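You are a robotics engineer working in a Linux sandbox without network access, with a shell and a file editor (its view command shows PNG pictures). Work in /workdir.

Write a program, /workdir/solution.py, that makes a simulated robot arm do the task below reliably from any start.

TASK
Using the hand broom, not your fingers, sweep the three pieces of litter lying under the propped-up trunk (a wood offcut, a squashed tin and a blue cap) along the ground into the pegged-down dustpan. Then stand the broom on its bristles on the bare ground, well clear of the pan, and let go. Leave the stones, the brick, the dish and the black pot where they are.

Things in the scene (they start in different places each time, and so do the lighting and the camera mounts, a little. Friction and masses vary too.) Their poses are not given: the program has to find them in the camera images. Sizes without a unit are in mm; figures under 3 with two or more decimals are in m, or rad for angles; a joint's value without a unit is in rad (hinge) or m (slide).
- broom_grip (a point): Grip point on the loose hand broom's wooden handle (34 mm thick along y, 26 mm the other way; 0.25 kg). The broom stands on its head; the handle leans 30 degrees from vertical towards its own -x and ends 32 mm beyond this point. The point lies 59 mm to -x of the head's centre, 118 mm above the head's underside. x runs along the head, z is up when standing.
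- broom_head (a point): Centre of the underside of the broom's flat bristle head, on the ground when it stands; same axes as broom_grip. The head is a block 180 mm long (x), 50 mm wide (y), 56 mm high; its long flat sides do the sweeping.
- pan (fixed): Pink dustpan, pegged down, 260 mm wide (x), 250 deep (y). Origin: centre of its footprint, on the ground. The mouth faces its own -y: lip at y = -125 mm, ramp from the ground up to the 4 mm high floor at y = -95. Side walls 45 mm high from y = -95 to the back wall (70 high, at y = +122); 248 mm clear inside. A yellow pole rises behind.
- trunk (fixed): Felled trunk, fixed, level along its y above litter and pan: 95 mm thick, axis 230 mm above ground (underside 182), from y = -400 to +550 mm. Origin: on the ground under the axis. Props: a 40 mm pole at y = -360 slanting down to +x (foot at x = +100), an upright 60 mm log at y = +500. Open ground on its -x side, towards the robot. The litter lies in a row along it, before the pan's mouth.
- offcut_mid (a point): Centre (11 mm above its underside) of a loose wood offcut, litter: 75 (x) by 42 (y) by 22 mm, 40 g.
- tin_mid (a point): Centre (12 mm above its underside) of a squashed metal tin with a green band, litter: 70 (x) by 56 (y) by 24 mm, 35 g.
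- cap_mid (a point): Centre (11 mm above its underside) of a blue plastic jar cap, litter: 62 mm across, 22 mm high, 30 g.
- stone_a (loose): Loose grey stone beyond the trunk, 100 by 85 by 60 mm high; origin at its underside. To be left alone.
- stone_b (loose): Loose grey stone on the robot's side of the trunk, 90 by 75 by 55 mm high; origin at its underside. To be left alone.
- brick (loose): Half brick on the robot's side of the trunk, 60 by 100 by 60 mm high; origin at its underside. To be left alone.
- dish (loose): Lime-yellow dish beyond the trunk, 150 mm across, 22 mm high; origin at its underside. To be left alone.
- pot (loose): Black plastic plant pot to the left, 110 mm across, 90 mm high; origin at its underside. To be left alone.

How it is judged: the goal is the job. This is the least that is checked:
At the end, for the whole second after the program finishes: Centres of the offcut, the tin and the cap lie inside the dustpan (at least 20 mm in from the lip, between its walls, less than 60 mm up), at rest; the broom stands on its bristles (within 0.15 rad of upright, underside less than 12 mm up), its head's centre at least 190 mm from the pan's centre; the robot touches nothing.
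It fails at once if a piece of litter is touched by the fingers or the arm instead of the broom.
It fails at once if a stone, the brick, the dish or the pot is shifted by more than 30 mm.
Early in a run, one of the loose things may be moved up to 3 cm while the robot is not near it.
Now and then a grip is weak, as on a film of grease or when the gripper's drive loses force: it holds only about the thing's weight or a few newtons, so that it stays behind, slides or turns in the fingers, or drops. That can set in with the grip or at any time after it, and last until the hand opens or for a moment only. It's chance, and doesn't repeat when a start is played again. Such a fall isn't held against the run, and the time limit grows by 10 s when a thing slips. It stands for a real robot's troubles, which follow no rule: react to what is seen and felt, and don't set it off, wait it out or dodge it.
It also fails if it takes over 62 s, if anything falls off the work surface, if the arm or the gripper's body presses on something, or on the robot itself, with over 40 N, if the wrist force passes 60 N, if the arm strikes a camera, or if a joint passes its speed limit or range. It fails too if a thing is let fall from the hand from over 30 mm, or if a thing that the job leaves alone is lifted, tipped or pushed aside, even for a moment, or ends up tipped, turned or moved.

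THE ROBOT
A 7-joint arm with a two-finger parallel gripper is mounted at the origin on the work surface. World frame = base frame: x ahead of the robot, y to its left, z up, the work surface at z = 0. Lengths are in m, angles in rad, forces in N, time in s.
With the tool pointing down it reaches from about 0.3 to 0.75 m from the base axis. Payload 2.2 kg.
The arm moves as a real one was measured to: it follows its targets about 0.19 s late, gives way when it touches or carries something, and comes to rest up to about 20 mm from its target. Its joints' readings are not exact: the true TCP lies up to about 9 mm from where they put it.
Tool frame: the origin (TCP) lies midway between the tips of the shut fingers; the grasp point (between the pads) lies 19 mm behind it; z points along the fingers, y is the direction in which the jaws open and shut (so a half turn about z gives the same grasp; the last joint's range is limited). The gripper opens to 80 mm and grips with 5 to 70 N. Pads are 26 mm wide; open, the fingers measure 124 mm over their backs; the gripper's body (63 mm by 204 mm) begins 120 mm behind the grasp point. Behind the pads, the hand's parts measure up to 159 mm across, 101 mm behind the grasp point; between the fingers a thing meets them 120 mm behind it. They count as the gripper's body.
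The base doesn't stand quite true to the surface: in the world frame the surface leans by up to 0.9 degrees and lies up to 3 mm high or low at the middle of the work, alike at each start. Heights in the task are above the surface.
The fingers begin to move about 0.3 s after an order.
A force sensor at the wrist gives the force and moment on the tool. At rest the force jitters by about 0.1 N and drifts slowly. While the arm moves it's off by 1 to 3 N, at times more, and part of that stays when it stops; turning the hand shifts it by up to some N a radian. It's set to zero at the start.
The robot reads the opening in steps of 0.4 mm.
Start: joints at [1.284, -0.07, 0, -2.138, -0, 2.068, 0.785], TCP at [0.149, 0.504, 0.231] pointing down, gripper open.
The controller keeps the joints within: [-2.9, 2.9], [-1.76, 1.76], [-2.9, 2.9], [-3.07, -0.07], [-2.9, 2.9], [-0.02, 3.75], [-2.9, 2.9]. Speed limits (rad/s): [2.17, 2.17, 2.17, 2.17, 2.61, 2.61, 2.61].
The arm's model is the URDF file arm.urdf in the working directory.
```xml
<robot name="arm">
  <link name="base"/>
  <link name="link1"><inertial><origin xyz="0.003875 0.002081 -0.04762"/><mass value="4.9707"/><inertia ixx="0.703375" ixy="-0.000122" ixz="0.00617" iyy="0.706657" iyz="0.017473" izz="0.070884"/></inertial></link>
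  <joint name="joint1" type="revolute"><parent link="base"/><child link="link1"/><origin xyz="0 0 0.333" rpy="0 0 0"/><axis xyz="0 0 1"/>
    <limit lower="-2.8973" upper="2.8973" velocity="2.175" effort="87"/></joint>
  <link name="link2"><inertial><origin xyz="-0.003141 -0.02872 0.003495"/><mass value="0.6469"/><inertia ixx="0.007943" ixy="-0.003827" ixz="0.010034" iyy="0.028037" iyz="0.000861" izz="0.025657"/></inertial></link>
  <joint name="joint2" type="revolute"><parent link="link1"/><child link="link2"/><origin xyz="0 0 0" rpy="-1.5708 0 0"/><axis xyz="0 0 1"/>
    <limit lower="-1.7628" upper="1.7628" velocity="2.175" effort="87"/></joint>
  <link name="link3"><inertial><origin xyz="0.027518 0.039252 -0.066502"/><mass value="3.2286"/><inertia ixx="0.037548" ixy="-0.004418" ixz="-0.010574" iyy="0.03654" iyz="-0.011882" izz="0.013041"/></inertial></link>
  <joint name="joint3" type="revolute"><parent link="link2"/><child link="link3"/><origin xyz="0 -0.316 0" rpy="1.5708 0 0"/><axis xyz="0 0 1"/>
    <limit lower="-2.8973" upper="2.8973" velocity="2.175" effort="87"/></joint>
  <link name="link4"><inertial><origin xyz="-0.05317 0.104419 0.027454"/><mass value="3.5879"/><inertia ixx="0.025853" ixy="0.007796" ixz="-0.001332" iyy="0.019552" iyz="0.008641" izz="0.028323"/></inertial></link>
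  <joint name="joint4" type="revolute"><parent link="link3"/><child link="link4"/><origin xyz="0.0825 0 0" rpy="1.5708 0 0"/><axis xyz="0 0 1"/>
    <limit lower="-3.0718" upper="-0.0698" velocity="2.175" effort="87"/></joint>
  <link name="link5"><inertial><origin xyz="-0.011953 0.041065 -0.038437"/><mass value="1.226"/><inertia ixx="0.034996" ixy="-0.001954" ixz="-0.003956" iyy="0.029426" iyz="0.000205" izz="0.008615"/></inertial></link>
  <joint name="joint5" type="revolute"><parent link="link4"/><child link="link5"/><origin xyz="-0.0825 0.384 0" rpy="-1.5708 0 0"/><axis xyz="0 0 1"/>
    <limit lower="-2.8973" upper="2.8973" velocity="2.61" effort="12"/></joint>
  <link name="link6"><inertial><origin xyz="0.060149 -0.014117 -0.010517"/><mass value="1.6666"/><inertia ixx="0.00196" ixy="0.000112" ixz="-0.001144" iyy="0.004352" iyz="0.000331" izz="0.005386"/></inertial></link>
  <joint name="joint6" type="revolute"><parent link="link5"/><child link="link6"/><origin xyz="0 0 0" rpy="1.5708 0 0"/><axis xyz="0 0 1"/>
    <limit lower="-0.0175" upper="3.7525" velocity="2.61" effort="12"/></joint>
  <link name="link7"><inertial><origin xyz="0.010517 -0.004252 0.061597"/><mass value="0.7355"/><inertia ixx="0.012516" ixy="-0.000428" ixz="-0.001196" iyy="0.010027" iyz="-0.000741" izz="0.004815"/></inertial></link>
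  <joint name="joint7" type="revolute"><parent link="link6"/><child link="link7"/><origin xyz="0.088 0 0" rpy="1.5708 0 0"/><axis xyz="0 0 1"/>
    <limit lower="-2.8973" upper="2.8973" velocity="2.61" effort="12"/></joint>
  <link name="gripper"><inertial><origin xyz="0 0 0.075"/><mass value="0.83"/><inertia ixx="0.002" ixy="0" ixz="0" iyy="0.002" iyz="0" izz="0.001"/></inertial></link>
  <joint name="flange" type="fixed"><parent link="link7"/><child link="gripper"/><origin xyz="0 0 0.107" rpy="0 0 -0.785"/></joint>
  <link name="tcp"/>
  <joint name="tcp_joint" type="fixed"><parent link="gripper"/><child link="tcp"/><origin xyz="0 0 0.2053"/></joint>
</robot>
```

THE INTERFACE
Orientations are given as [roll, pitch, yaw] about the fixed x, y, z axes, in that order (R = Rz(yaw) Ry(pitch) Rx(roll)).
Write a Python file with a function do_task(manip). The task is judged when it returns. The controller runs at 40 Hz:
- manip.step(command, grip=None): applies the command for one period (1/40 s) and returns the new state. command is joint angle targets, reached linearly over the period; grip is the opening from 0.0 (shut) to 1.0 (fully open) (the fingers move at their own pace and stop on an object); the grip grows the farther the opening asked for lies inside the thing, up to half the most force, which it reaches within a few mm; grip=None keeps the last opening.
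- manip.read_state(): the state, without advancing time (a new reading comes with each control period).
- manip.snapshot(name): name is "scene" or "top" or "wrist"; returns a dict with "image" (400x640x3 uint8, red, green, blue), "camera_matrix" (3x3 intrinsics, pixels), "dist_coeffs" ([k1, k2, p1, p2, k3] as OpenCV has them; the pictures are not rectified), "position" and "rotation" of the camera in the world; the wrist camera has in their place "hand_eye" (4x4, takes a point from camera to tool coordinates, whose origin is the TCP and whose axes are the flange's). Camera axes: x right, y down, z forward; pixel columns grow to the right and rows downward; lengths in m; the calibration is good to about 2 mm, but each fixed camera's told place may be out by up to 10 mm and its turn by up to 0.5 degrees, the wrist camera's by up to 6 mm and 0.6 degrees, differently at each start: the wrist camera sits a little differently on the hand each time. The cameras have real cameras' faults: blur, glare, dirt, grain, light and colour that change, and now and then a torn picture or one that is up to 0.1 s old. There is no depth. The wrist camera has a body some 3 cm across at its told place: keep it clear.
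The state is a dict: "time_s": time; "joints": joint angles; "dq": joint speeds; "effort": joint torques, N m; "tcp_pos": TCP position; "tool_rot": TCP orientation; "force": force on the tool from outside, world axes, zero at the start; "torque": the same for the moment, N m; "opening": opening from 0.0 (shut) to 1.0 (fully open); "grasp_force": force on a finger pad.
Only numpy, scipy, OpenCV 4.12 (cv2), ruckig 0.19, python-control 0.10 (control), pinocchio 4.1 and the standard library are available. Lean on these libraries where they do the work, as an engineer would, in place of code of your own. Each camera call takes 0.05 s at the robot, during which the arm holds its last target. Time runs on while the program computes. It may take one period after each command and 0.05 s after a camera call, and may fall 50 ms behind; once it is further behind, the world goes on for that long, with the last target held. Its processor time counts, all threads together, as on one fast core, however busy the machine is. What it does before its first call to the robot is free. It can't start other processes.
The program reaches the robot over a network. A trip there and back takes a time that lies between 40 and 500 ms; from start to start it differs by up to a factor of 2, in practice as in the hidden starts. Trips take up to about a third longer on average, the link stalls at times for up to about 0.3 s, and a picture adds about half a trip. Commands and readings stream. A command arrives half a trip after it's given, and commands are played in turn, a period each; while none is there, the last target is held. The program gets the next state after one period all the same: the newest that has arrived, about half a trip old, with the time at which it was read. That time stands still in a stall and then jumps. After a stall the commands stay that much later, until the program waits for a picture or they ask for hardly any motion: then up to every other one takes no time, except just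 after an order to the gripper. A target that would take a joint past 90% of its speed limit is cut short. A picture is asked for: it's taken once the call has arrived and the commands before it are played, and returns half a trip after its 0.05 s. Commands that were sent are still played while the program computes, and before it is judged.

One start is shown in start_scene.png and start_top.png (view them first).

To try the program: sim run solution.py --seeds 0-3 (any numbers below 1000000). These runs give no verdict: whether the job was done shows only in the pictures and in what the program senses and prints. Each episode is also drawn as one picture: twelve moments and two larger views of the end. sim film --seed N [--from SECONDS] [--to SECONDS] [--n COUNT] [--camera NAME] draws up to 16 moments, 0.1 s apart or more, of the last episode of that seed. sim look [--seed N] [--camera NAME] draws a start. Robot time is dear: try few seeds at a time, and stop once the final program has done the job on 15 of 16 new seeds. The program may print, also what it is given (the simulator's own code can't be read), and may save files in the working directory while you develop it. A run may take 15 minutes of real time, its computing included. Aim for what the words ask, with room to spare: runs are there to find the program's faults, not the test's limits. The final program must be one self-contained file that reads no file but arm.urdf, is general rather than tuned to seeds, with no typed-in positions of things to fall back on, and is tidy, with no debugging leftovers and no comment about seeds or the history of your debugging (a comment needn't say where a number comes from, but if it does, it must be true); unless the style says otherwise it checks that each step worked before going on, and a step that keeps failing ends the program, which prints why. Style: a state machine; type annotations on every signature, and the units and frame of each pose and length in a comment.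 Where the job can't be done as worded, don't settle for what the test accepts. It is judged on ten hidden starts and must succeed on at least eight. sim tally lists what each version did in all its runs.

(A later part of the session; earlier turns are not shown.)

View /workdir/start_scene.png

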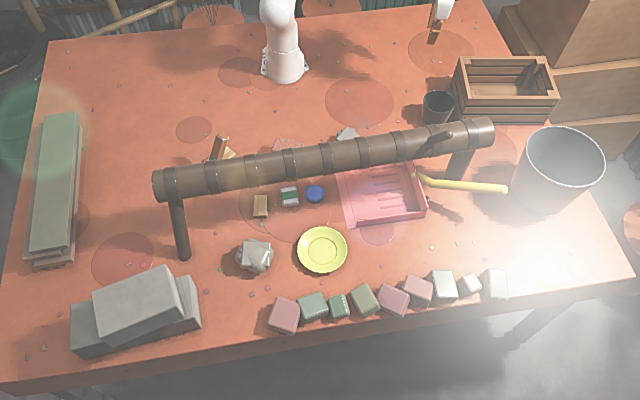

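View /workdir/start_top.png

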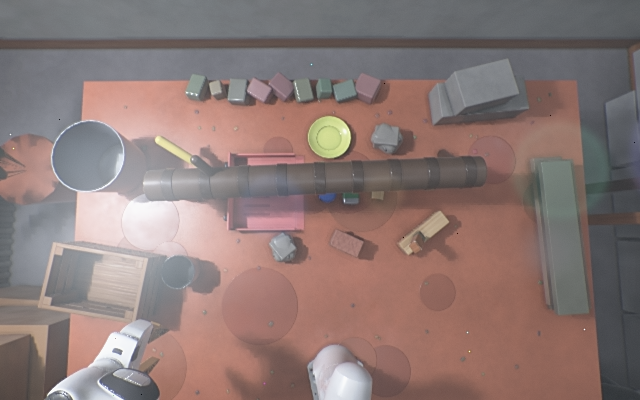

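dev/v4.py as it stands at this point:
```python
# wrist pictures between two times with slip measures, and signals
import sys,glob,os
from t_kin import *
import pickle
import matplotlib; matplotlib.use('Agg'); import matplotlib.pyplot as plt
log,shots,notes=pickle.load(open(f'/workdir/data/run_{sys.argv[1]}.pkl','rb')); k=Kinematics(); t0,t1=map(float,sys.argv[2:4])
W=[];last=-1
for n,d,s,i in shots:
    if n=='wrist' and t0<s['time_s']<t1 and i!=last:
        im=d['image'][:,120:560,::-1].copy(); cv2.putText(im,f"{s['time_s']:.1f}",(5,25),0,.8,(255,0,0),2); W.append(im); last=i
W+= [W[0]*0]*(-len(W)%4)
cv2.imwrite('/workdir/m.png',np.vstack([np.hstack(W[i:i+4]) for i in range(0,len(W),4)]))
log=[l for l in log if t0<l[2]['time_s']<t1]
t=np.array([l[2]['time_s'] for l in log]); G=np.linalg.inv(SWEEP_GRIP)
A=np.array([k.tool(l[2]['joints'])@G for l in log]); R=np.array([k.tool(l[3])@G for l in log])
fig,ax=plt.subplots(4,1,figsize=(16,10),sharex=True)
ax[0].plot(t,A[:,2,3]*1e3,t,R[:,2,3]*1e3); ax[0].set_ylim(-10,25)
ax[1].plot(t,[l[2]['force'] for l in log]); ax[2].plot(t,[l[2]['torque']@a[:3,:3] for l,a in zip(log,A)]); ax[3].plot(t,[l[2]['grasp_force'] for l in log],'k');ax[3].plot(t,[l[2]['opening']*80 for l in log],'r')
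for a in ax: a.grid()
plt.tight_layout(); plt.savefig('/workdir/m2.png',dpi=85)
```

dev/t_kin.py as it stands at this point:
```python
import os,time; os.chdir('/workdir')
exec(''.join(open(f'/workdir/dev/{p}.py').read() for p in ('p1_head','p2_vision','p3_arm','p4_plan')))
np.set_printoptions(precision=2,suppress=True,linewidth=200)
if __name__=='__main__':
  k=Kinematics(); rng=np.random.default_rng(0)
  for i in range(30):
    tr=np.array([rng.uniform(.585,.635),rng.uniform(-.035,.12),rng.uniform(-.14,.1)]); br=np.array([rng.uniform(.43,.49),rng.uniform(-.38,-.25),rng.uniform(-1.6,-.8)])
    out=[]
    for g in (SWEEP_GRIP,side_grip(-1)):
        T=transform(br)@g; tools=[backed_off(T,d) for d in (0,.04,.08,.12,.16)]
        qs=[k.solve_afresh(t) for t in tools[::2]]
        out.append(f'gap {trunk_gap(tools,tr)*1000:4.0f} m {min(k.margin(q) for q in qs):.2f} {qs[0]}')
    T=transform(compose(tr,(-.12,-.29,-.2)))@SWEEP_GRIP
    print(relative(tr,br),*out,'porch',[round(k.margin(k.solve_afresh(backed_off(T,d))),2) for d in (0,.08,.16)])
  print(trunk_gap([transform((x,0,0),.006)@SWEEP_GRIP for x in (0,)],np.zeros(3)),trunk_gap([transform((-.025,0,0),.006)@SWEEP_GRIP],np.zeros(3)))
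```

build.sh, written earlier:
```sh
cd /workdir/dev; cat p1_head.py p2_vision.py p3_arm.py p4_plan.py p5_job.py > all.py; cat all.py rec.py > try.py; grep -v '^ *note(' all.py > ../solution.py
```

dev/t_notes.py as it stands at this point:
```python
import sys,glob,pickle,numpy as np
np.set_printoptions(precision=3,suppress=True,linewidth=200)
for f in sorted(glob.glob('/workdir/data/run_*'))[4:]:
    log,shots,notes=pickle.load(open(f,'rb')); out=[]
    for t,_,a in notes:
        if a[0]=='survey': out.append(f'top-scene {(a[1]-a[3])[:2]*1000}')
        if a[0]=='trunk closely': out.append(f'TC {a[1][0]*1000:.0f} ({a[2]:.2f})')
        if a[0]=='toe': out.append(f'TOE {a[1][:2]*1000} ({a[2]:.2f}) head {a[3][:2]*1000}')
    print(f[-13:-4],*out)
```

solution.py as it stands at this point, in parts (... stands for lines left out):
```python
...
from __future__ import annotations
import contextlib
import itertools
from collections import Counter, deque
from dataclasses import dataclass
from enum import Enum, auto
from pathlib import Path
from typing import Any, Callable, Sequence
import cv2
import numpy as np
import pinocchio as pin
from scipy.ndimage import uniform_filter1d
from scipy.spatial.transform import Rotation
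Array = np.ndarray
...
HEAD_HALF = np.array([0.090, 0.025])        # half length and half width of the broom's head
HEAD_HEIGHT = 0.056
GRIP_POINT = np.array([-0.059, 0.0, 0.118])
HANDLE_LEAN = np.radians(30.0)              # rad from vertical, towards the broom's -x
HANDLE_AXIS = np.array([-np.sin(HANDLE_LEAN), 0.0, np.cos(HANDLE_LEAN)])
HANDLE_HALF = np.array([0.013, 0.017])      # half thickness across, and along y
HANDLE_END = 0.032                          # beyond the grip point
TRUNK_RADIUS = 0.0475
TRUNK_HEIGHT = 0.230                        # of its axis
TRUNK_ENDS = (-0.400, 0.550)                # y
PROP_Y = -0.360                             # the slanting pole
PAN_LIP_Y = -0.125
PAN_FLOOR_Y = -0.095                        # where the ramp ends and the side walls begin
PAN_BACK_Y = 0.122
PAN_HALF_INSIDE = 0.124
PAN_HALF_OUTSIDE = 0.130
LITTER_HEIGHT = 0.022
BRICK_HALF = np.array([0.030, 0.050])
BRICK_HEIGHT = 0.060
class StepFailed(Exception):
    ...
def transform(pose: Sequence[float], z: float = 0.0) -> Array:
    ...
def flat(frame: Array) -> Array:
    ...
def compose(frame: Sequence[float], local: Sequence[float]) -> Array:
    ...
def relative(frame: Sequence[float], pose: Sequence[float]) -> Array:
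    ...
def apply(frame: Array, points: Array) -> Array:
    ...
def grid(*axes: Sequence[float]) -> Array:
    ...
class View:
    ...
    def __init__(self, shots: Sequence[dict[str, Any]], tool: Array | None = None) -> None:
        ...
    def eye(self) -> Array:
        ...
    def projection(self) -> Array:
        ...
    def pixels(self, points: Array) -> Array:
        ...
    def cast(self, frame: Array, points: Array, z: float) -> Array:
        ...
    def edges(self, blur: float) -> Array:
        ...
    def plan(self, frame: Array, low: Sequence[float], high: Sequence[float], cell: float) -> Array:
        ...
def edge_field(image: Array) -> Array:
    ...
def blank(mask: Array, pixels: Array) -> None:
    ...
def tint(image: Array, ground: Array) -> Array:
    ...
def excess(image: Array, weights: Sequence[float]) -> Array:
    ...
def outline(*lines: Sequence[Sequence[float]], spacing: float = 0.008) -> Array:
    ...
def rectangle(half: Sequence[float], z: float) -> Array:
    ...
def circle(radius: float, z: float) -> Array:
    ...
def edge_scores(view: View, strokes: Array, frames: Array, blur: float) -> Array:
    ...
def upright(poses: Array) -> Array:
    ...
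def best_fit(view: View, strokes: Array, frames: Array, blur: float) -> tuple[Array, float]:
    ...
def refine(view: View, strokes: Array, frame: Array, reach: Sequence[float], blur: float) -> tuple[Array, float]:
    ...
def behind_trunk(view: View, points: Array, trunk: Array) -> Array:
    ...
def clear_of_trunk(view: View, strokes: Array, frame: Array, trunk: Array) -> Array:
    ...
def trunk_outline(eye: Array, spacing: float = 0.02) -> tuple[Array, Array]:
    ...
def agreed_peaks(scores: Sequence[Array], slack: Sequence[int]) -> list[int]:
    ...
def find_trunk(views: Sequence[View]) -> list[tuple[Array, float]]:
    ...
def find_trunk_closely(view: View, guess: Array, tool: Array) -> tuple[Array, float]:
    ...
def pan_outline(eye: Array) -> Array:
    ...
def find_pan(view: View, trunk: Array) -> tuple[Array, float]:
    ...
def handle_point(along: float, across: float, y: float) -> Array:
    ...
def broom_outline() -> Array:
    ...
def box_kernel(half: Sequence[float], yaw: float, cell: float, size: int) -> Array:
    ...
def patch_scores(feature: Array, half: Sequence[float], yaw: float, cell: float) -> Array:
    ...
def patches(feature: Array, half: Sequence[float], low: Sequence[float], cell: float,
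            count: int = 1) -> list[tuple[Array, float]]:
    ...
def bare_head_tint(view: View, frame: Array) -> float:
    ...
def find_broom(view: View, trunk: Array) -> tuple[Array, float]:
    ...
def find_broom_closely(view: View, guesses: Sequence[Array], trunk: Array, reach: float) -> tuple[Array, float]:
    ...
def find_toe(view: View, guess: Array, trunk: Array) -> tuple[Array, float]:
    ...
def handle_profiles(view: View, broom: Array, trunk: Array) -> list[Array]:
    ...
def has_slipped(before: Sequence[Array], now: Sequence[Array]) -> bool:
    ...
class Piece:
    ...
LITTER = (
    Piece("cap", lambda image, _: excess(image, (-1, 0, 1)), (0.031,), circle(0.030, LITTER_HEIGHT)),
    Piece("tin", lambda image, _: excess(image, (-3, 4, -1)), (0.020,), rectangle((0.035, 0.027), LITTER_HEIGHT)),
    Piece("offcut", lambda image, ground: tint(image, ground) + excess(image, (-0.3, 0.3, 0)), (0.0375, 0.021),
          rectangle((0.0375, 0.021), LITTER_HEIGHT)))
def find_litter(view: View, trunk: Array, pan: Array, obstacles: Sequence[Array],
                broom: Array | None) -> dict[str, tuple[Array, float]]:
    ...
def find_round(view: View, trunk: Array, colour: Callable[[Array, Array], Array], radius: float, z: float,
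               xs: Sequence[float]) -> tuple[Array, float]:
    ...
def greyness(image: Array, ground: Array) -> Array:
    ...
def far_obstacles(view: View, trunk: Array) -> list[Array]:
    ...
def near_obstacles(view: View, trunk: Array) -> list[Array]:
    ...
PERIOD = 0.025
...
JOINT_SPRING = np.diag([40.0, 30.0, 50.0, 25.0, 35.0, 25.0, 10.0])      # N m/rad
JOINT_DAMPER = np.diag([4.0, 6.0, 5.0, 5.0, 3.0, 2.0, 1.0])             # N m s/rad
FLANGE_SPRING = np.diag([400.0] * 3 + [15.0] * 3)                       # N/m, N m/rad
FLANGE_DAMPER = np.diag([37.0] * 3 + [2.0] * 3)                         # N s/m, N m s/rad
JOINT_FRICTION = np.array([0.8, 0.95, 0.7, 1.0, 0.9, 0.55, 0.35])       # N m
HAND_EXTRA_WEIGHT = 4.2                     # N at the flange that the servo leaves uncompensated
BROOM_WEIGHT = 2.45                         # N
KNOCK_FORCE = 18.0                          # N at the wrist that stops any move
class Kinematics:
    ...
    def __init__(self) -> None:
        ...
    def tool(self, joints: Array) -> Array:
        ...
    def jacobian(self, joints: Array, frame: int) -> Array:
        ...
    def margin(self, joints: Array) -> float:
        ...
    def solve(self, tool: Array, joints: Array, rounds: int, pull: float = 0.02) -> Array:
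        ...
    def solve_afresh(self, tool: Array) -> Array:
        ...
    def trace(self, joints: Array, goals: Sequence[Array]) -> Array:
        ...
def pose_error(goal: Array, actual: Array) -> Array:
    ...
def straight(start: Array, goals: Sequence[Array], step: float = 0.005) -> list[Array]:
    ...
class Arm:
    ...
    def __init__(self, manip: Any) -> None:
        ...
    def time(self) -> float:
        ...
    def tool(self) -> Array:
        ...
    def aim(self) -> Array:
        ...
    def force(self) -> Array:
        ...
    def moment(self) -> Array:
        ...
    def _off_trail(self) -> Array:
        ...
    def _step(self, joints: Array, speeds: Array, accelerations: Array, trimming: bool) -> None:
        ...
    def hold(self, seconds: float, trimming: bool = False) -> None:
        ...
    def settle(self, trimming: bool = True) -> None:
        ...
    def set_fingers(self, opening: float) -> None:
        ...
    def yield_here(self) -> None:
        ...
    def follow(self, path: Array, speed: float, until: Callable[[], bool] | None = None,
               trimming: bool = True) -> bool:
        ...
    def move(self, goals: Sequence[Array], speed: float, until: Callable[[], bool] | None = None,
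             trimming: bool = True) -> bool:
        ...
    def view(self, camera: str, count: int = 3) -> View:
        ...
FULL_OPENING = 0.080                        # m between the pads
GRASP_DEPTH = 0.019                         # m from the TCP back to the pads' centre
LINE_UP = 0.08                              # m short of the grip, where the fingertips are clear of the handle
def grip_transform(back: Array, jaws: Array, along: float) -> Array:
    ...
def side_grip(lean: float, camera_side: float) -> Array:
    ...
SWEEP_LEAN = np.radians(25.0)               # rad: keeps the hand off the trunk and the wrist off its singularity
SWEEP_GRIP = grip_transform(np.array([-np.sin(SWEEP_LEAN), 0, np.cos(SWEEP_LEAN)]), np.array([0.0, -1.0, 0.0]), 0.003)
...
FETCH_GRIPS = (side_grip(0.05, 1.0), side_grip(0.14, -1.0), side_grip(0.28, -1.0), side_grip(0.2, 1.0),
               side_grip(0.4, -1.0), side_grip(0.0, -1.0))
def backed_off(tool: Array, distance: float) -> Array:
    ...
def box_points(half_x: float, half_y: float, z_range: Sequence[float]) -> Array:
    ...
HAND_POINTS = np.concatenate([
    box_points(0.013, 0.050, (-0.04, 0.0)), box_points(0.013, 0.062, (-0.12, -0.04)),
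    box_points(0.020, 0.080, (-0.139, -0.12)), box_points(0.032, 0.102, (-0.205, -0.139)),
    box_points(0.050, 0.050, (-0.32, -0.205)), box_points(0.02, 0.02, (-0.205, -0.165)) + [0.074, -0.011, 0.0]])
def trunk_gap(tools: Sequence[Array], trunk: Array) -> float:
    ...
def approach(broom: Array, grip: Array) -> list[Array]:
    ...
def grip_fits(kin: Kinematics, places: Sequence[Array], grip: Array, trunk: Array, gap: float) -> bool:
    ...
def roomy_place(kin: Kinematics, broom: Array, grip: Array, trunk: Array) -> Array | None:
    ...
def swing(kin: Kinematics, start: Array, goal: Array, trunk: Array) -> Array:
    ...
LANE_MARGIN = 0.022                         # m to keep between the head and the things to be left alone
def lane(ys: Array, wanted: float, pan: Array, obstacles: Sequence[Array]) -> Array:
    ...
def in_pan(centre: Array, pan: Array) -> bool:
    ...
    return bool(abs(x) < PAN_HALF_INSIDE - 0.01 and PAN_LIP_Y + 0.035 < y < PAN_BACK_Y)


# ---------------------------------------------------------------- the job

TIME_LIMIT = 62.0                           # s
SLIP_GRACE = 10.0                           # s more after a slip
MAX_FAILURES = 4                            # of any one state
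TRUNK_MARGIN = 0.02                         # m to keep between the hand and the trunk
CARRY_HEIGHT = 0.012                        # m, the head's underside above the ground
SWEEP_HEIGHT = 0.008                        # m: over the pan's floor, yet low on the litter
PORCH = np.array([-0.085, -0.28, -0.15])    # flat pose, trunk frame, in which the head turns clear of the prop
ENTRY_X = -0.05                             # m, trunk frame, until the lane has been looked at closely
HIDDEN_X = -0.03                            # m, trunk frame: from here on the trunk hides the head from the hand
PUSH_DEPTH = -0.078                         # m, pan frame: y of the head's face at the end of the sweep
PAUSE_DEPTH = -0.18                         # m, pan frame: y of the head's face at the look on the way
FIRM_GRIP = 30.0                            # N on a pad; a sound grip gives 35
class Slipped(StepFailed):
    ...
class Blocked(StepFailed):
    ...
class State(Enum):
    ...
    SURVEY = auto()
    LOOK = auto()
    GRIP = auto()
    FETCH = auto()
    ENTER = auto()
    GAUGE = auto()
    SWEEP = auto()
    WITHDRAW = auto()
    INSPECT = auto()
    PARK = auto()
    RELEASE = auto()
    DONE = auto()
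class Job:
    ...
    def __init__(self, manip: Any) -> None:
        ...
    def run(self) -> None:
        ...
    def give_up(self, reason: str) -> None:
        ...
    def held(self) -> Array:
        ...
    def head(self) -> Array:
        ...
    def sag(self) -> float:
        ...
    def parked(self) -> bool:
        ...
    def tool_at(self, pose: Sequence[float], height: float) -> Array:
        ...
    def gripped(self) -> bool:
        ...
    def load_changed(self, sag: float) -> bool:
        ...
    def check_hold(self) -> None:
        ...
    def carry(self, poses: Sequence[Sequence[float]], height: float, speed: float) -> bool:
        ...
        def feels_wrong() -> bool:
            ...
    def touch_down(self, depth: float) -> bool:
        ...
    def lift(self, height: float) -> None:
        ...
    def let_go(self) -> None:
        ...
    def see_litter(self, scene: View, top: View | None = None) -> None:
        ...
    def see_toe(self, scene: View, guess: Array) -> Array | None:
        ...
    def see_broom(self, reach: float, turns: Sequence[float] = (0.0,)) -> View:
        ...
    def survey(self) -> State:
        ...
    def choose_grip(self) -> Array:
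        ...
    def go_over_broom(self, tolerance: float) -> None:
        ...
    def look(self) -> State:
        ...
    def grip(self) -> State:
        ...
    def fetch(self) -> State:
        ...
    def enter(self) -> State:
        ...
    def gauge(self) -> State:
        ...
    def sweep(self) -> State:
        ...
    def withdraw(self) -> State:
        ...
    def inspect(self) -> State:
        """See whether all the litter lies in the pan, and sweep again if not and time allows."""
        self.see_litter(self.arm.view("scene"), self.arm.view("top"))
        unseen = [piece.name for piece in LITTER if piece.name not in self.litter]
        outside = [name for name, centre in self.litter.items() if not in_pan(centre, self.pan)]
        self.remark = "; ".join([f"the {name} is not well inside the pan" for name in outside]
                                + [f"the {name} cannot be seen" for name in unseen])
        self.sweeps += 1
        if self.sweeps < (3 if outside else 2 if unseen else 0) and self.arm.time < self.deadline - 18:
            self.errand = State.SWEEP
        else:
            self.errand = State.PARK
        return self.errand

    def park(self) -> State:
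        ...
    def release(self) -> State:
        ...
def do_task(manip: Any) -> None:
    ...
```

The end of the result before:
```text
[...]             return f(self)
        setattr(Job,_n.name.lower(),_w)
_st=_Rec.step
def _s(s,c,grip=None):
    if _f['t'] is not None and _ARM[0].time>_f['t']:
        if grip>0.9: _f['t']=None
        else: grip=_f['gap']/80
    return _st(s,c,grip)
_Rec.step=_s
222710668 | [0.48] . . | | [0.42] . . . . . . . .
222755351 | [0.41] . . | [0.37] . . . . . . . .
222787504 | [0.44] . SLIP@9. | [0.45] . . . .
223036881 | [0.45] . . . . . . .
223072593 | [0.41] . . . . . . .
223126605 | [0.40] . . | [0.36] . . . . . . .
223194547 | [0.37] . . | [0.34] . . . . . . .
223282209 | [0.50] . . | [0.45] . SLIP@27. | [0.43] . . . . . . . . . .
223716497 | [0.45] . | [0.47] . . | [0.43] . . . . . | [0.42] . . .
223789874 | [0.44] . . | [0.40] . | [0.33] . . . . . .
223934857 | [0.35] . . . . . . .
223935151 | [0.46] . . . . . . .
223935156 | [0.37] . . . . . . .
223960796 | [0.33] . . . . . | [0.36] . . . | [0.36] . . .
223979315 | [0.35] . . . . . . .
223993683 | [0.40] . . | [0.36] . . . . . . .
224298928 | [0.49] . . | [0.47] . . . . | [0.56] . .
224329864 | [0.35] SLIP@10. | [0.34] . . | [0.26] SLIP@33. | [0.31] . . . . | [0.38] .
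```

```bash
cd /workdir; (cat dev/try.py; echo "FAULTS=[('SWEEP',2,1.5,34.5)]"; cat dev/inject.py) > dev/inj1.py; (sim run dev/inj1.py --seeds 202 > /tmp/a.txt &  sim run dev/try.py --seeds 203 > /tmp/b.txt; wait); cat /tmp/a.txt /tmp/b.txt; sim tally | tail -3
```

```text
seed 202: ran (58.85 s, 0.72 s of it while the program computed)
  peaks (forces smoothed over 0.04 s; joint_speed as a share of its limit): {'wrist_N': 4.12, 'joint_speed': 0.7}
  printed:
      0.0 > SURVEY
      1.4 litter cap [-0.015 -0.141] 0.97 tin [-0.004 -0.053] 0.67 offcut [-0.018  0.034] 0.68
      1.4 survey [0.601 0.029 0.033] 0.645 [0.599 0.026 0.026] 0.614 pan [-0.003  0.26   0.03 ] 0.554 broom [ 0.477 -0.314 -1.593] [-0.133 -0.338 -1.622] 0.636
      1.4 > LOOK
      4.3 grip 2 0.057
      4.5 see broom [ 0.488 -0.321 -1.543] [ 0.011 -0.007  0.05 ] 0.641
      4.5 trunk closely [ 0.018  0.    -0.   ] 0.449
      4.5 grip 2 0.072
      4.5 > GRIP
      6.0 see broom [ 0.471 -0.306 -1.541] [-0.017  0.015  0.002] 0.724
      8.6 shut 23.979 34.995 0.001
     10.3 > FETCH
     11.6 > RELEASE
     15.2 > LOOK
     18.5 grip 0 0.043
     18.7 see broom [ 0.471 -0.325 -1.149] [-0.006 -0.001 -0.007] 0.776
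     18.7 trunk closely [-0.01  0.   -0.  ] 0.329
     18.7 grip 0 0.038
     18.7 > GRIP
     20.2 see broom [ 0.472 -0.323 -1.148] [0.001 0.002 0.002] 0.824
     22.6 shut 31.972 34.976 0.002
     24.4 > ENTER
     27.4 > GAUGE
     28.7 ground 0.003 0.002
     29.5 toe [ 0.01 -0.   -0.03] 0.644 [-0.046 -0.258 -0.004]
     29.7 obstacles [array([0.186, 0.   , 0.075]), array([ 0.16 , -0.184,  0.058])] [array([-0.204,  0.216,  0.052]), array([-0.197,  0.021,  0.036]), array([-0.208,  0.08 ,  0.036])]
     29.7 litter cap [-0.015 -0.141] 0.97 tin [-0.004 -0.053] 0.66 offcut [-0.021  0.034] 0.66
     30.8 > SWEEP
     30.8 stroke [-0.037 -0.259 -0.006] [-0.013 -0.013 -0.013 -0.013 -0.013] -0.013 0.055
     35.7 litter cap [-0.012  0.09 ] 0.89 tin [0.009 0.148] 0.45 offcut [-0.008  0.201] 0.38
     35.7 > SWEEP
    inject SWEEP 37.2333
     35.7 stroke [-0.013  0.024 -0.005] [-0.002 -0.002 -0.002 -0.002 -0.002] -0.002 0.157
    37.1 s: SWEEP failed: the handle has moved in the fingers
     37.1 > RELEASE
     40.4 > GRIP
     41.1 toe again [-0.008 -0.01  -0.03 ] 0.657 [-0.007  0.026  0.004]
     41.3 see broom [0.585 0.053 0.024] [ 0.003  0.009 -0.01 ] 0.649
     43.6 shut 31.972 34.986 0.001
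     45.3 > SWEEP
     45.3 stroke [-0.011  0.026 -0.008] [-0.002 -0.002 -0.002 -0.002 -0.002] -0.002 0.157
     47.5 > WITHDRAW
     50.7 > INSPECT
     52.2 litter cap [-0.012  0.198] 0.84 tin [0.018 0.249] 0.39 offcut [0.009 0.306] 0.38
     52.2    top {'cap': (array([-0.127, -0.206]), 0.48181650042533875), 'tin': (array([-0.154, -0.174]), 0.21062999963760376), 'offcut': (array([-0.146, -0.252]), 0.4419098198413849)}
     52.2 > PARK
     53.8 > RELEASE
     57.1 > LOOK
     57.4 see broom [ 0.524 -0.255 -0.109] [-0.002  0.001  0.014] 0.626
    Done: the litter is in the pan and the broom stands.
    /workdir/data/run_224618278.pkl
seed 202 drawn, picture: /workdir/pics/film_34_202.png
1 run
seed 203: ran (52.89 s, 0.69 s of it while the program computed)
  peaks (forces smoothed over 0.04 s; joint_speed as a share of its limit): {'wrist_N': 3.47, 'joint_speed': 0.7}
  printed:
      0.0 > SURVEY
      1.0 litter cap [-0.001  0.03 ] 0.81 tin [ 0.005 -0.045] 0.71 offcut [ 0.006 -0.138] 0.86
      1.0 survey [ 0.614  0.03  -0.062] 0.728 [ 0.621  0.01  -0.069] 0.596 pan [0.003 0.289 0.005] 0.478 broom [ 0.477 -0.299 -1.274] [-0.119 -0.327 -1.209] 0.849
      1.0 > LOOK
      3.8 grip 1 0.040
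      4.2 see broom [ 0.509 -0.313 -1.254] [ 0.032 -0.014  0.021] 0.562
      4.2 trunk closely [0.011 0.    0.   ] 0.406
      4.2 grip 1 0.022
      4.2 > GRIP
      5.6 see broom [ 0.506 -0.31  -1.243] [-0.003  0.002  0.011] 0.450
      8.0 shut 24.360 35.006 0.001
      9.4 > FETCH
     10.5 > RELEASE
     14.1 > LOOK
     15.5 grip 0 0.038
     15.7 see broom [ 0.48  -0.318 -1.056] [-0.002 -0.005 -0.004] 0.777
     15.7 trunk closely [-0.004  0.     0.   ] 0.338
     15.7 grip 0 0.036
     15.7 > GRIP
     17.2 see broom [ 0.48  -0.316 -1.053] [-0.     0.002  0.003] 0.767
     19.5 shut 31.972 35.000 0.001
     21.0 > ENTER
    22.3 s: ENTER failed: the handle has moved in the fingers
     22.3 > RELEASE
     25.4 > GRIP
     25.6 see broom [ 0.486 -0.311 -0.969] [-0.003  0.001 -0.002] 0.743
     27.9 shut 31.972 34.985 0.001
     29.4 > ENTER
     31.9 > GAUGE
     33.1 ground 0.002 0.001
     33.6 toe [ 0.006  0.012 -0.03 ] 0.733 [-0.046 -0.255 -0.003]
     33.8 obstacles [array([0.182, 0.024, 0.075]), array([ 0.155, -0.144,  0.058])] [array([-0.2  ,  0.22 ,  0.052]), array([-0.189, -0.032,  0.036]), array([-0.205,  0.026,  0.036])]
     33.8 litter cap [-0.001  0.03 ] 0.82 tin [ 0.005 -0.045] 0.70 offcut [ 0.006 -0.138] 0.88
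     34.9 > SWEEP
     34.9 stroke [-0.041 -0.244 -0.004] [ 0.002 -0.014 -0.014 -0.001 -0.005] -0.001 0.084
     39.8 litter cap [0.003 0.219] 0.59 tin [-0.066 -0.108] 0.56 offcut [0.015 0.111] 0.65
     39.8 > SWEEP
     39.8 stroke [-0.006  0.054 -0.003] [-0.004 -0.002  0.005  0.012  0.012] 0.012 0.186
     42.0 > WITHDRAW
     45.3 > INSPECT
     46.3 litter cap [0.006 0.327] 0.82 tin [0.09  0.291] 0.35 offcut [-0.06  0.28] 0.49
     46.3    top {'cap': (array([-0.152, -0.168]), 0.3739849030971527), 'tin': (array([-0.119, -0.201]), 0.27051740884780884), 'offcut': (array([0.077, 0.39 ]), 0.2958003580570221)}
     46.3 > PARK
     47.9 > RELEASE
     51.3 > LOOK
     51.5 see broom [ 0.517 -0.266 -0.221] [-0.002  0.    -0.004] 0.587
    Done: the litter is in the pan and the broom stands.
    /workdir/data/run_224607925.pkl
seed 203 drawn, picture: /workdir/pics/film_35_203.png
1 run
version 13, dev/try.py: 1 runs, on seeds 203; peak wrist force 4 N, highest fall 0 mm, largest shift of a thing to be left alone 0 mm
version 14, dev/inj1.py: 1 runs, on seeds 202; peak wrist force 4 N, highest fall 0 mm, largest shift of a thing to be left alone 0 mm
The program as it stands hasn't run.
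```

```bash
cd /workdir/dev; python3 v4.py 224618278 30 47; cp ../m.png ../a.png; cp ../m2.png ../a2.png; python3 v4.py 224607925 19 26; cat v5.py; python3 v5.py 224607925; python3 - <<'E'
import cv2,numpy as np
a,b,c,d=[cv2.imread('/workdir/'+n) for n in ('a.png','m.png','a2.png','m2.png')]
r=lambda x,w:cv2.resize(x,(w,int(x.shape[0]*w/x.shape[1])))
cv2.imwrite('/workdir/m.png',np.vstack([r(a,1600),r(b,1600),np.hstack([r(c,800),r(d,800)])]))
E
```

View /workdir/m.png

View /workdir/m3.png

```text
import sys
from t_kin import *
import pickle
log,shots,notes=pickle.load(open(f'/workdir/data/run_{sys.argv[1]}.pkl','rb'))
sv=[n[2] for n in notes if n[2][0]=='survey'][0]; ims=[]
S=[x for x in shots if x[0]=='scene']
for i in range(0,len(S),3):
    v=View([d for _,d,_,_ in S[i:i+3]]); im=v.plan(transform(sv[3],.022),(-.12,-.32),(.24,.45),.0012).astype(np.uint8)[...,::-1].copy()
    for x in (-.1,0,.1): cv2.line(im,(int((x+.12)/.0012),0),(int((x+.12)/.0012),30),(0,0,0))
    cv2.putText(im,f"{S[i][2]['time_s']:.1f}",(5,55),0,.8,(255,0,0),2); ims.append(im)
cv2.imwrite('/workdir/m3.png',np.hstack(ims))
```

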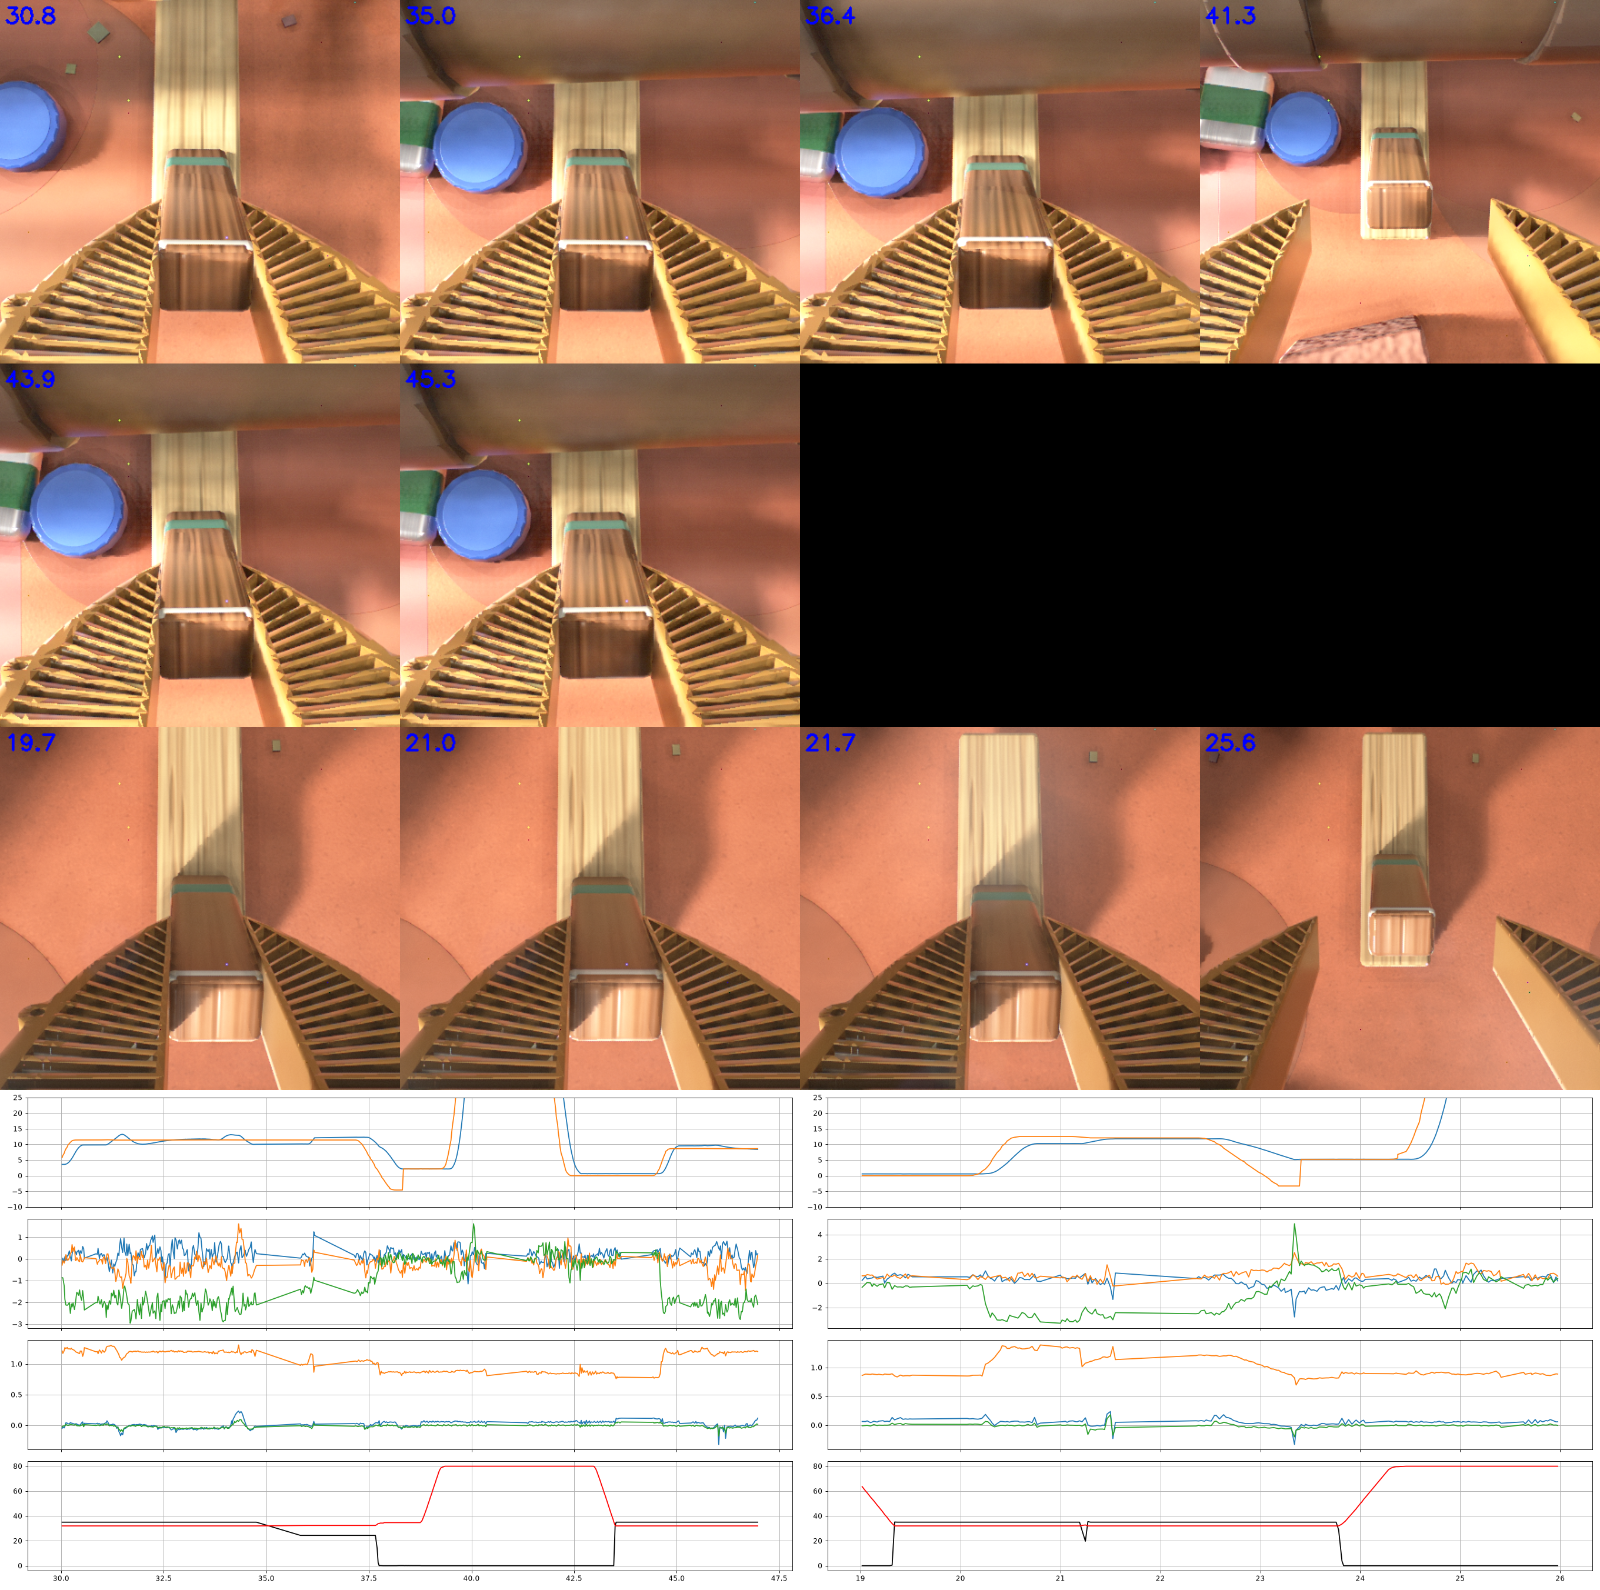

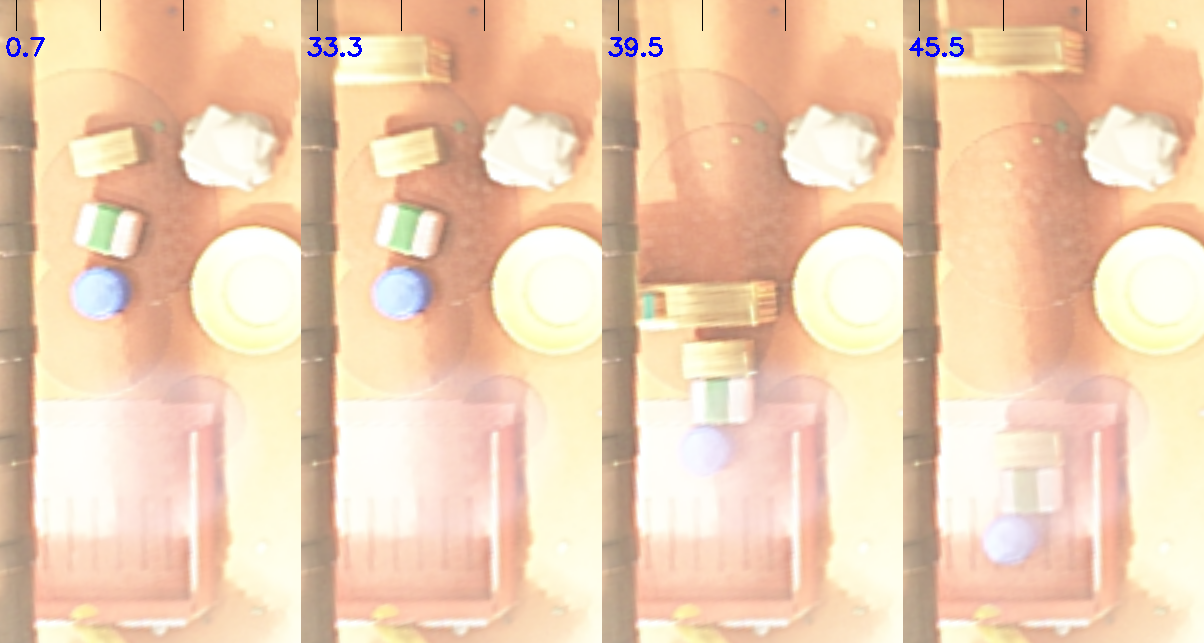

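```bash
cd /workdir/dev; cat > t_lit3.py <<'E'
import sys,glob,pickle
from t_kin import *
import t_kin
k=Kinematics()
def cases():
  for f in sorted(glob.glob('/workdir/data/run_*'))[4:]:
    log,shots,notes=pickle.load(open(f,'rb')); obs=None; state=None
    for t,si,a in notes:
        if a[0]=='survey': sc=a[3]; pan=a[6]; trunk=(a[1]+a[3])/2
        if a[0]=='trunk closely' and a[2]>.2: trunk=compose(trunk,a[1])
        if a[0]=='toe' and a[2]>.2: trunk=compose(trunk,(*-a[1][:2],0))
        if a[0]=='obstacles': obs=a[1]+a[2]
        if a[0]=='>': state=a[1]
        if a[0]=='litter' and obs is not None:
            S=[s for s in shots[:si] if s[0]=='scene'][-3:]
            head=relative(trunk,flat(k.tool(S[-1][2]['joints'])@np.linalg.inv(SWEEP_GRIP)))
            yield f'{f[-10:-4]} {t:.0f}',View([s[1] for s in S]),sc,pan,obs,head,state
if __name__=='__main__':
  W=[]; col={'cap':(255,0,0),'tin':(0,160,0),'offcut':(0,0,0)}
  for name,v,sc,pan,obs,head,state in cases():
    if state=='GAUGE': continue
    r=find_litter(v,sc,pan,obs,head); c=.002
    im=v.plan(transform(sc,.022),(-.12,-.3),(.16,.45),c).astype(np.uint8)[...,::-1].copy()
    for i,(n,(p,s)) in enumerate(r.items()):
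        cv2.drawMarker(im,tuple(((p-(-.12,-.3))/c).astype(int)),col[n],cv2.MARKER_CROSS,12,2); cv2.putText(im,f'{s:.2f}',(45*i+3,30),0,.5,col[n],2)
    cv2.putText(im,name,(3,12),0,.45,(255,0,255),1); W.append(im)
  W+=[W[0]*0]*(-len(W)%13)
  cv2.imwrite('/workdir/m.png',np.vstack([np.hstack(W[i:i+13]) for i in range(0,len(W),13)]))
E
python3 t_lit3.py; ls t_*
```

View /workdir/m.png

```text
t_fixed.py
t_kin.py
t_kin2.py
t_lit.py
t_lit3.py
t_notes.py
t_obst.py
t_obst2.py
t_off.py
t_off2.py
t_off3.py
t_off4.py
t_regrip.py
t_slip.py
t_tc2.py
t_toe.py
t_toe2.py
```

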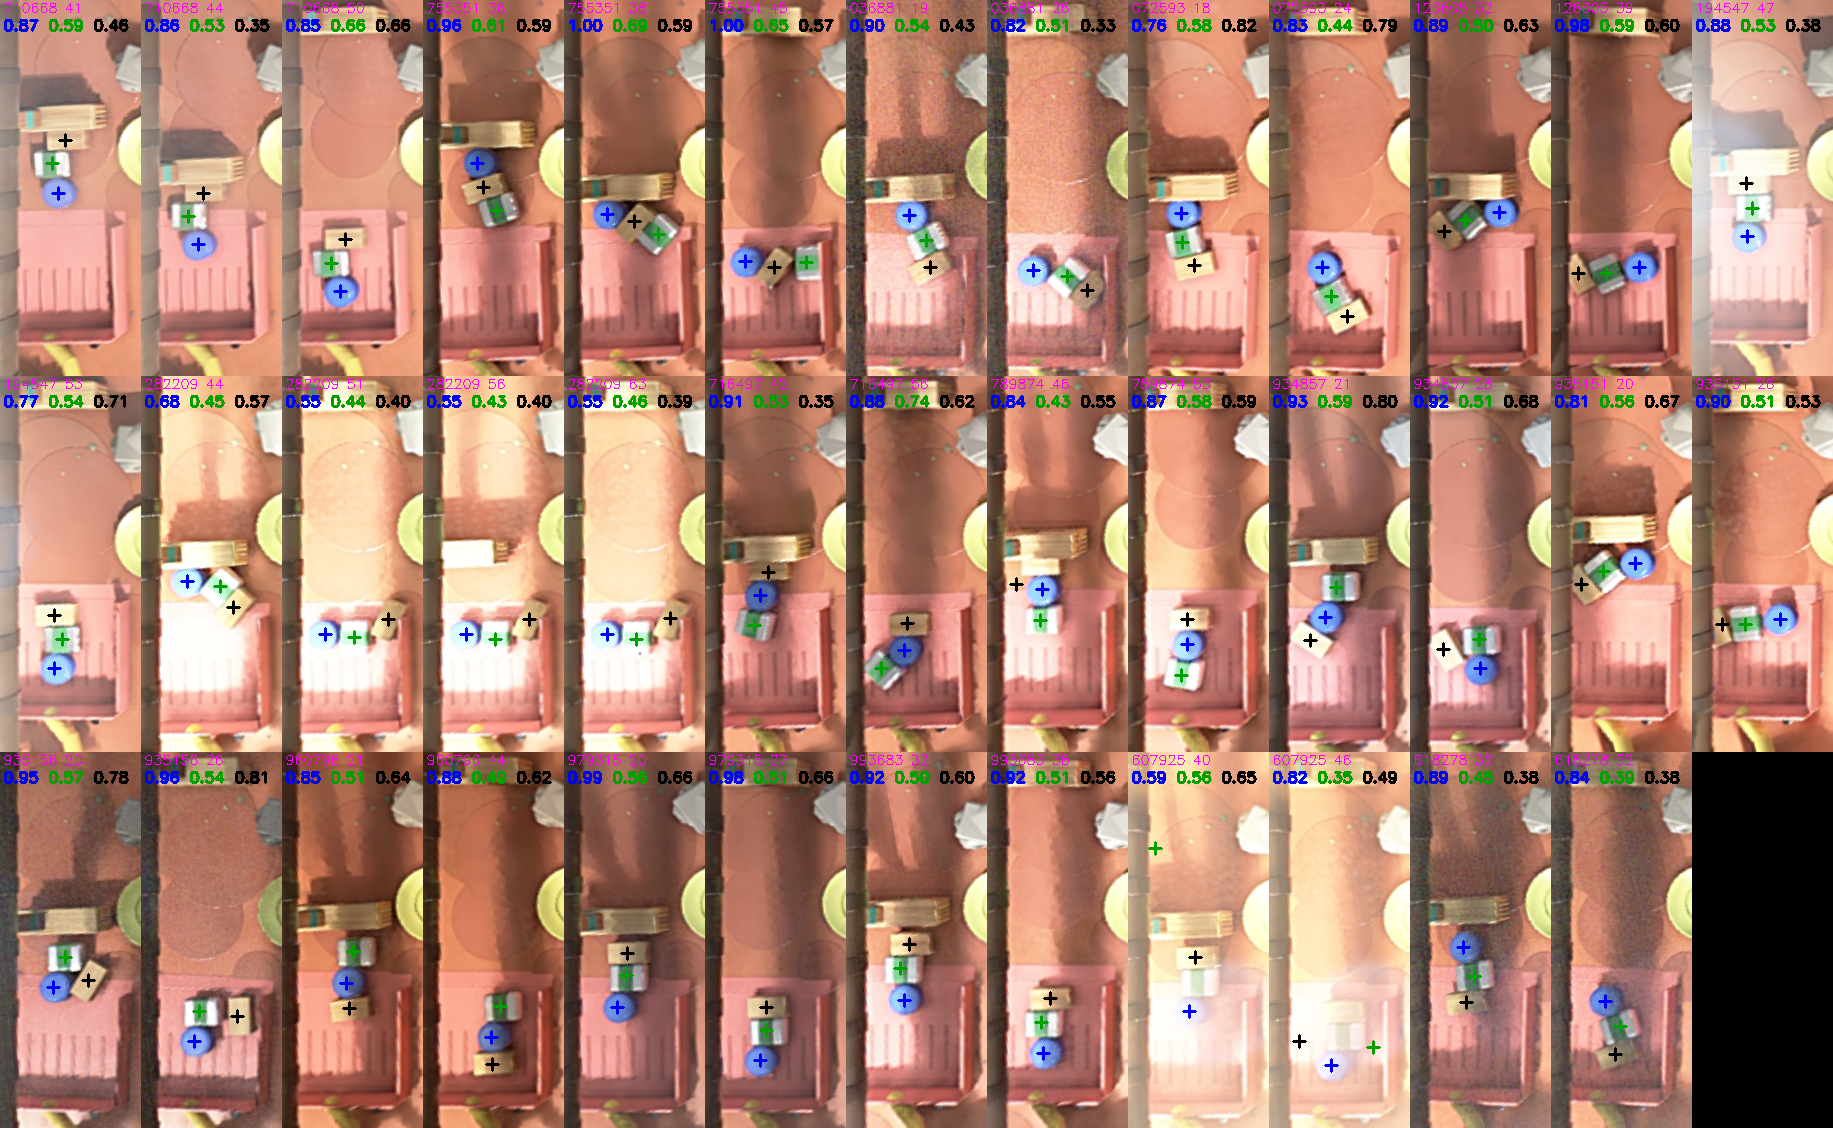

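```bash
cd /workdir/dev; cat > t_lit4.py <<'E'
from t_lit3 import *
import t_kin
C=list(cases()); base=[find_litter(*c[1:6]) for c in C]
L=t_kin.LITTER
for nm,f in (('clip-.3',lambda im,_:np.maximum(excess(im,(-3,4,-1)),-.3)),('clip-.1',lambda im,_:np.maximum(excess(im,(-3,4,-1)),-.1)),
   ('clip0',lambda im,_:np.maximum(excess(im,(-3,4,-1)),0)),('clip-.05',lambda im,_:np.clip(excess(im,(-3,4,-1)),-.05,.3))):
    t_kin.LITTER=(L[0],Piece('tin',f,L[1].patch,L[1].rim),L[2]); print(nm)
    for c,b in zip(C,base):
        r=find_litter(*c[1:6])
        for n in b:
            if n not in r or np.linalg.norm(r[n][0]-b[n][0])>.012: print('  ',c[0],n,b[n],r.get(n))
E
python3 t_lit4.py
```

```text
clip-.3
   607925 40 tin (array([-0.07, -0.11]), 0.5595877766609192) (array([0.02, 0.16]), 0.526767909526825)
   607925 40 offcut (array([0.02, 0.11]), 0.6501749157905579) (array([-0.06, -0.12]), 0.8930820226669312)
   607925 46 tin (array([0.09, 0.29]), 0.3501577079296112) (array([-0.05,  0.31]), 0.42676985263824463)
   607925 46 offcut (array([-0.06,  0.28]), 0.48744621872901917) (array([0.09, 0.28]), 0.4343908429145813)
clip-.1
   607925 40 tin (array([-0.07, -0.11]), 0.5595877766609192) (array([0.02, 0.16]), 0.5317644476890564)
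   607925 40 offcut (array([0.02, 0.11]), 0.6501749157905579) (array([-0.06, -0.12]), 0.8930820226669312)
   607925 46 tin (array([0.09, 0.29]), 0.3501577079296112) (array([-0.05,  0.13]), 0.3908105790615082)
   607925 46 offcut (array([-0.06,  0.28]), 0.48744621872901917) (array([0.09, 0.28]), 0.4343908429145813)
clip0
   607925 40 tin (array([-0.07, -0.11]), 0.5595877766609192) (array([0.02, 0.16]), 0.5457314252853394)
   607925 40 offcut (array([0.02, 0.11]), 0.6501749157905579) (array([-0.06, -0.12]), 0.8930820226669312)
   607925 46 tin (array([0.09, 0.29]), 0.3501577079296112) (array([-0.04,  0.13]), 0.4873581826686859)
   607925 46 offcut (array([-0.06,  0.28]), 0.48744621872901917) (array([0.09, 0.28]), 0.4343908429145813)
clip-.05
   607925 40 tin (array([-0.07, -0.11]), 0.5595877766609192) (array([0.02, 0.16]), 0.5317644476890564)
   607925 40 offcut (array([0.02, 0.11]), 0.6501749157905579) (array([-0.06, -0.12]), 0.8930820226669312)
   607925 46 tin (array([0.09, 0.29]), 0.3501577079296112) (array([-0.05,  0.13]), 0.3908105790615082)
   607925 46 offcut (array([-0.06,  0.28]), 0.48744621872901917) (array([0.09, 0.28]), 0.4343908429145813)
```

```bash
cd /workdir; python3 - <<'E'
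def sub(f,a,b):
    s=open(f).read(); assert s.count(a)==1,(f,a,s.count(a)); open(f,'w').write(s.replace(a,b))
f='dev/p5_job.py'
sub(f,'self.deadline - 18:','self.deadline - ENCORE:')
sub(f,'MAX_FAILURES =','''ENCORE = 20.0                               # s to allow for another sweep and for standing the broom
MAX_FAILURES =''')
E
sed -i 's/ENCORE = 20.0      /RESWEEP_TIME = 20.0/; s/- ENCORE:/- RESWEEP_TIME:/' dev/p5_job.py; sh dev/build.sh; grep -n RESWEEP solution.py; awk 'length>120' solution.py
(cat dev/try.py; echo "FAULTS=[('SWEEP',2,1.3,34.5)]"; cat dev/inject.py) > dev/inj1.py; sim run dev/inj1.py --seeds 200; sim tally | tail -2
```

```text
914:RESWEEP_TIME = 20.0                         # s to allow for another sweep and for standing the broom
1299:        if self.sweeps < (3 if outside else 2 if unseen else 0) and self.arm.time < self.deadline - RESWEEP_TIME:
seed 200: ran (42.93 s, 0.47 s of it while the program computed)
  peaks (forces smoothed over 0.04 s; joint_speed as a share of its limit): {'wrist_N': 3.08, 'joint_speed': 0.48}
  printed:
      0.0 > SURVEY
      1.2 litter cap [-0.022 -0.045] 0.92 tin [-0.021 -0.141] 0.62 offcut [-0.018  0.036] 0.83
      1.2 survey [ 0.604  0.059 -0.076] 0.583 [ 0.613  0.063 -0.086] 0.616 pan [-0.003  0.272  0.004] 0.685 broom [ 0.45  -0.294 -1.167] [-0.129 -0.367 -1.085] 0.896
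      1.2 > LOOK
      3.9 grip 0 0.031
      4.1 see broom [ 0.461 -0.268 -1.114] [0.011 0.026 0.053] 0.805
      4.1 trunk closely [0.016 0.    0.   ] 0.381
      4.1 grip 0 0.044
      4.1 > GRIP
      5.5 see broom [ 0.462 -0.267 -1.112] [0.001 0.002 0.002] 0.697
      7.8 shut 31.972 34.973 0.001
      9.4 > ENTER
     11.9 > GAUGE
     13.8 ground 0.003 0.001
     14.4 toe [ 0.004 -0.004  0.   ] 0.838 [-0.047 -0.256 -0.   ]
     14.6 obstacles [array([0.182, 0.028, 0.075]), array([ 0.155, -0.156,  0.058])] [array([-0.208,  0.192,  0.052]), array([-0.195, -0.   ,  0.036]), array([-0.192,  0.059,  0.036])]
     14.6 litter cap [-0.022 -0.045] 0.88 tin [-0.025 -0.141] 0.58 offcut [-0.018  0.036] 0.81
     16.1 > SWEEP
     16.1 stroke [-0.044 -0.261  0.   ] [-0.021 -0.021 -0.021 -0.021 -0.021] -0.021 0.067
     20.9 litter cap [-0.019  0.165] 0.82 tin [-0.02   0.107] 0.52 offcut [-0.01   0.216] 0.74
     20.9 > SWEEP
    inject SWEEP 22.25
     20.9 stroke [-0.023  0.037 -0.004] [-0.019 -0.019 -0.019 -0.019 -0.019] -0.019 0.169
    22.8 s: SWEEP failed: the fingers have lost their grip
     22.8 > RELEASE
     25.8 > GRIP
     26.4 toe again [-0.002 -0.012 -0.03 ] 0.746 [-0.018  0.167 -0.001]
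     26.6 see broom [ 0.611  0.23  -0.014] [-0.002  0.01   0.067] 0.299
     29.0 shut 32.353 34.758 0.002
     30.6 > SWEEP
     30.6 stroke [-0.019  0.158 -0.   ] [-0.019 -0.019 -0.019 -0.019 -0.019] -0.019 0.169
     31.5 > WITHDRAW
     34.8 > INSPECT
     36.0 litter cap [-0.012  0.276] 0.86 tin [-0.026  0.217] 0.54 offcut [0.012 0.321] 0.78
     36.0 > PARK
     37.4 > RELEASE
     41.3 > LOOK
     41.5 see broom [ 0.512 -0.203 -0.243] [-0.004  0.005 -0.01 ] 0.672
    Done: the litter is in the pan and the broom stands.
    /workdir/data/run_224756585.pkl
seed 200 drawn, picture: /workdir/pics/film_36_200.png
1 run
version 15, dev/inj1.py: 1 runs, on seeds 200; peak wrist force 3 N, highest fall 0 mm, largest shift of a thing to be left alone 0 mm
The program as it stands hasn't run.
```

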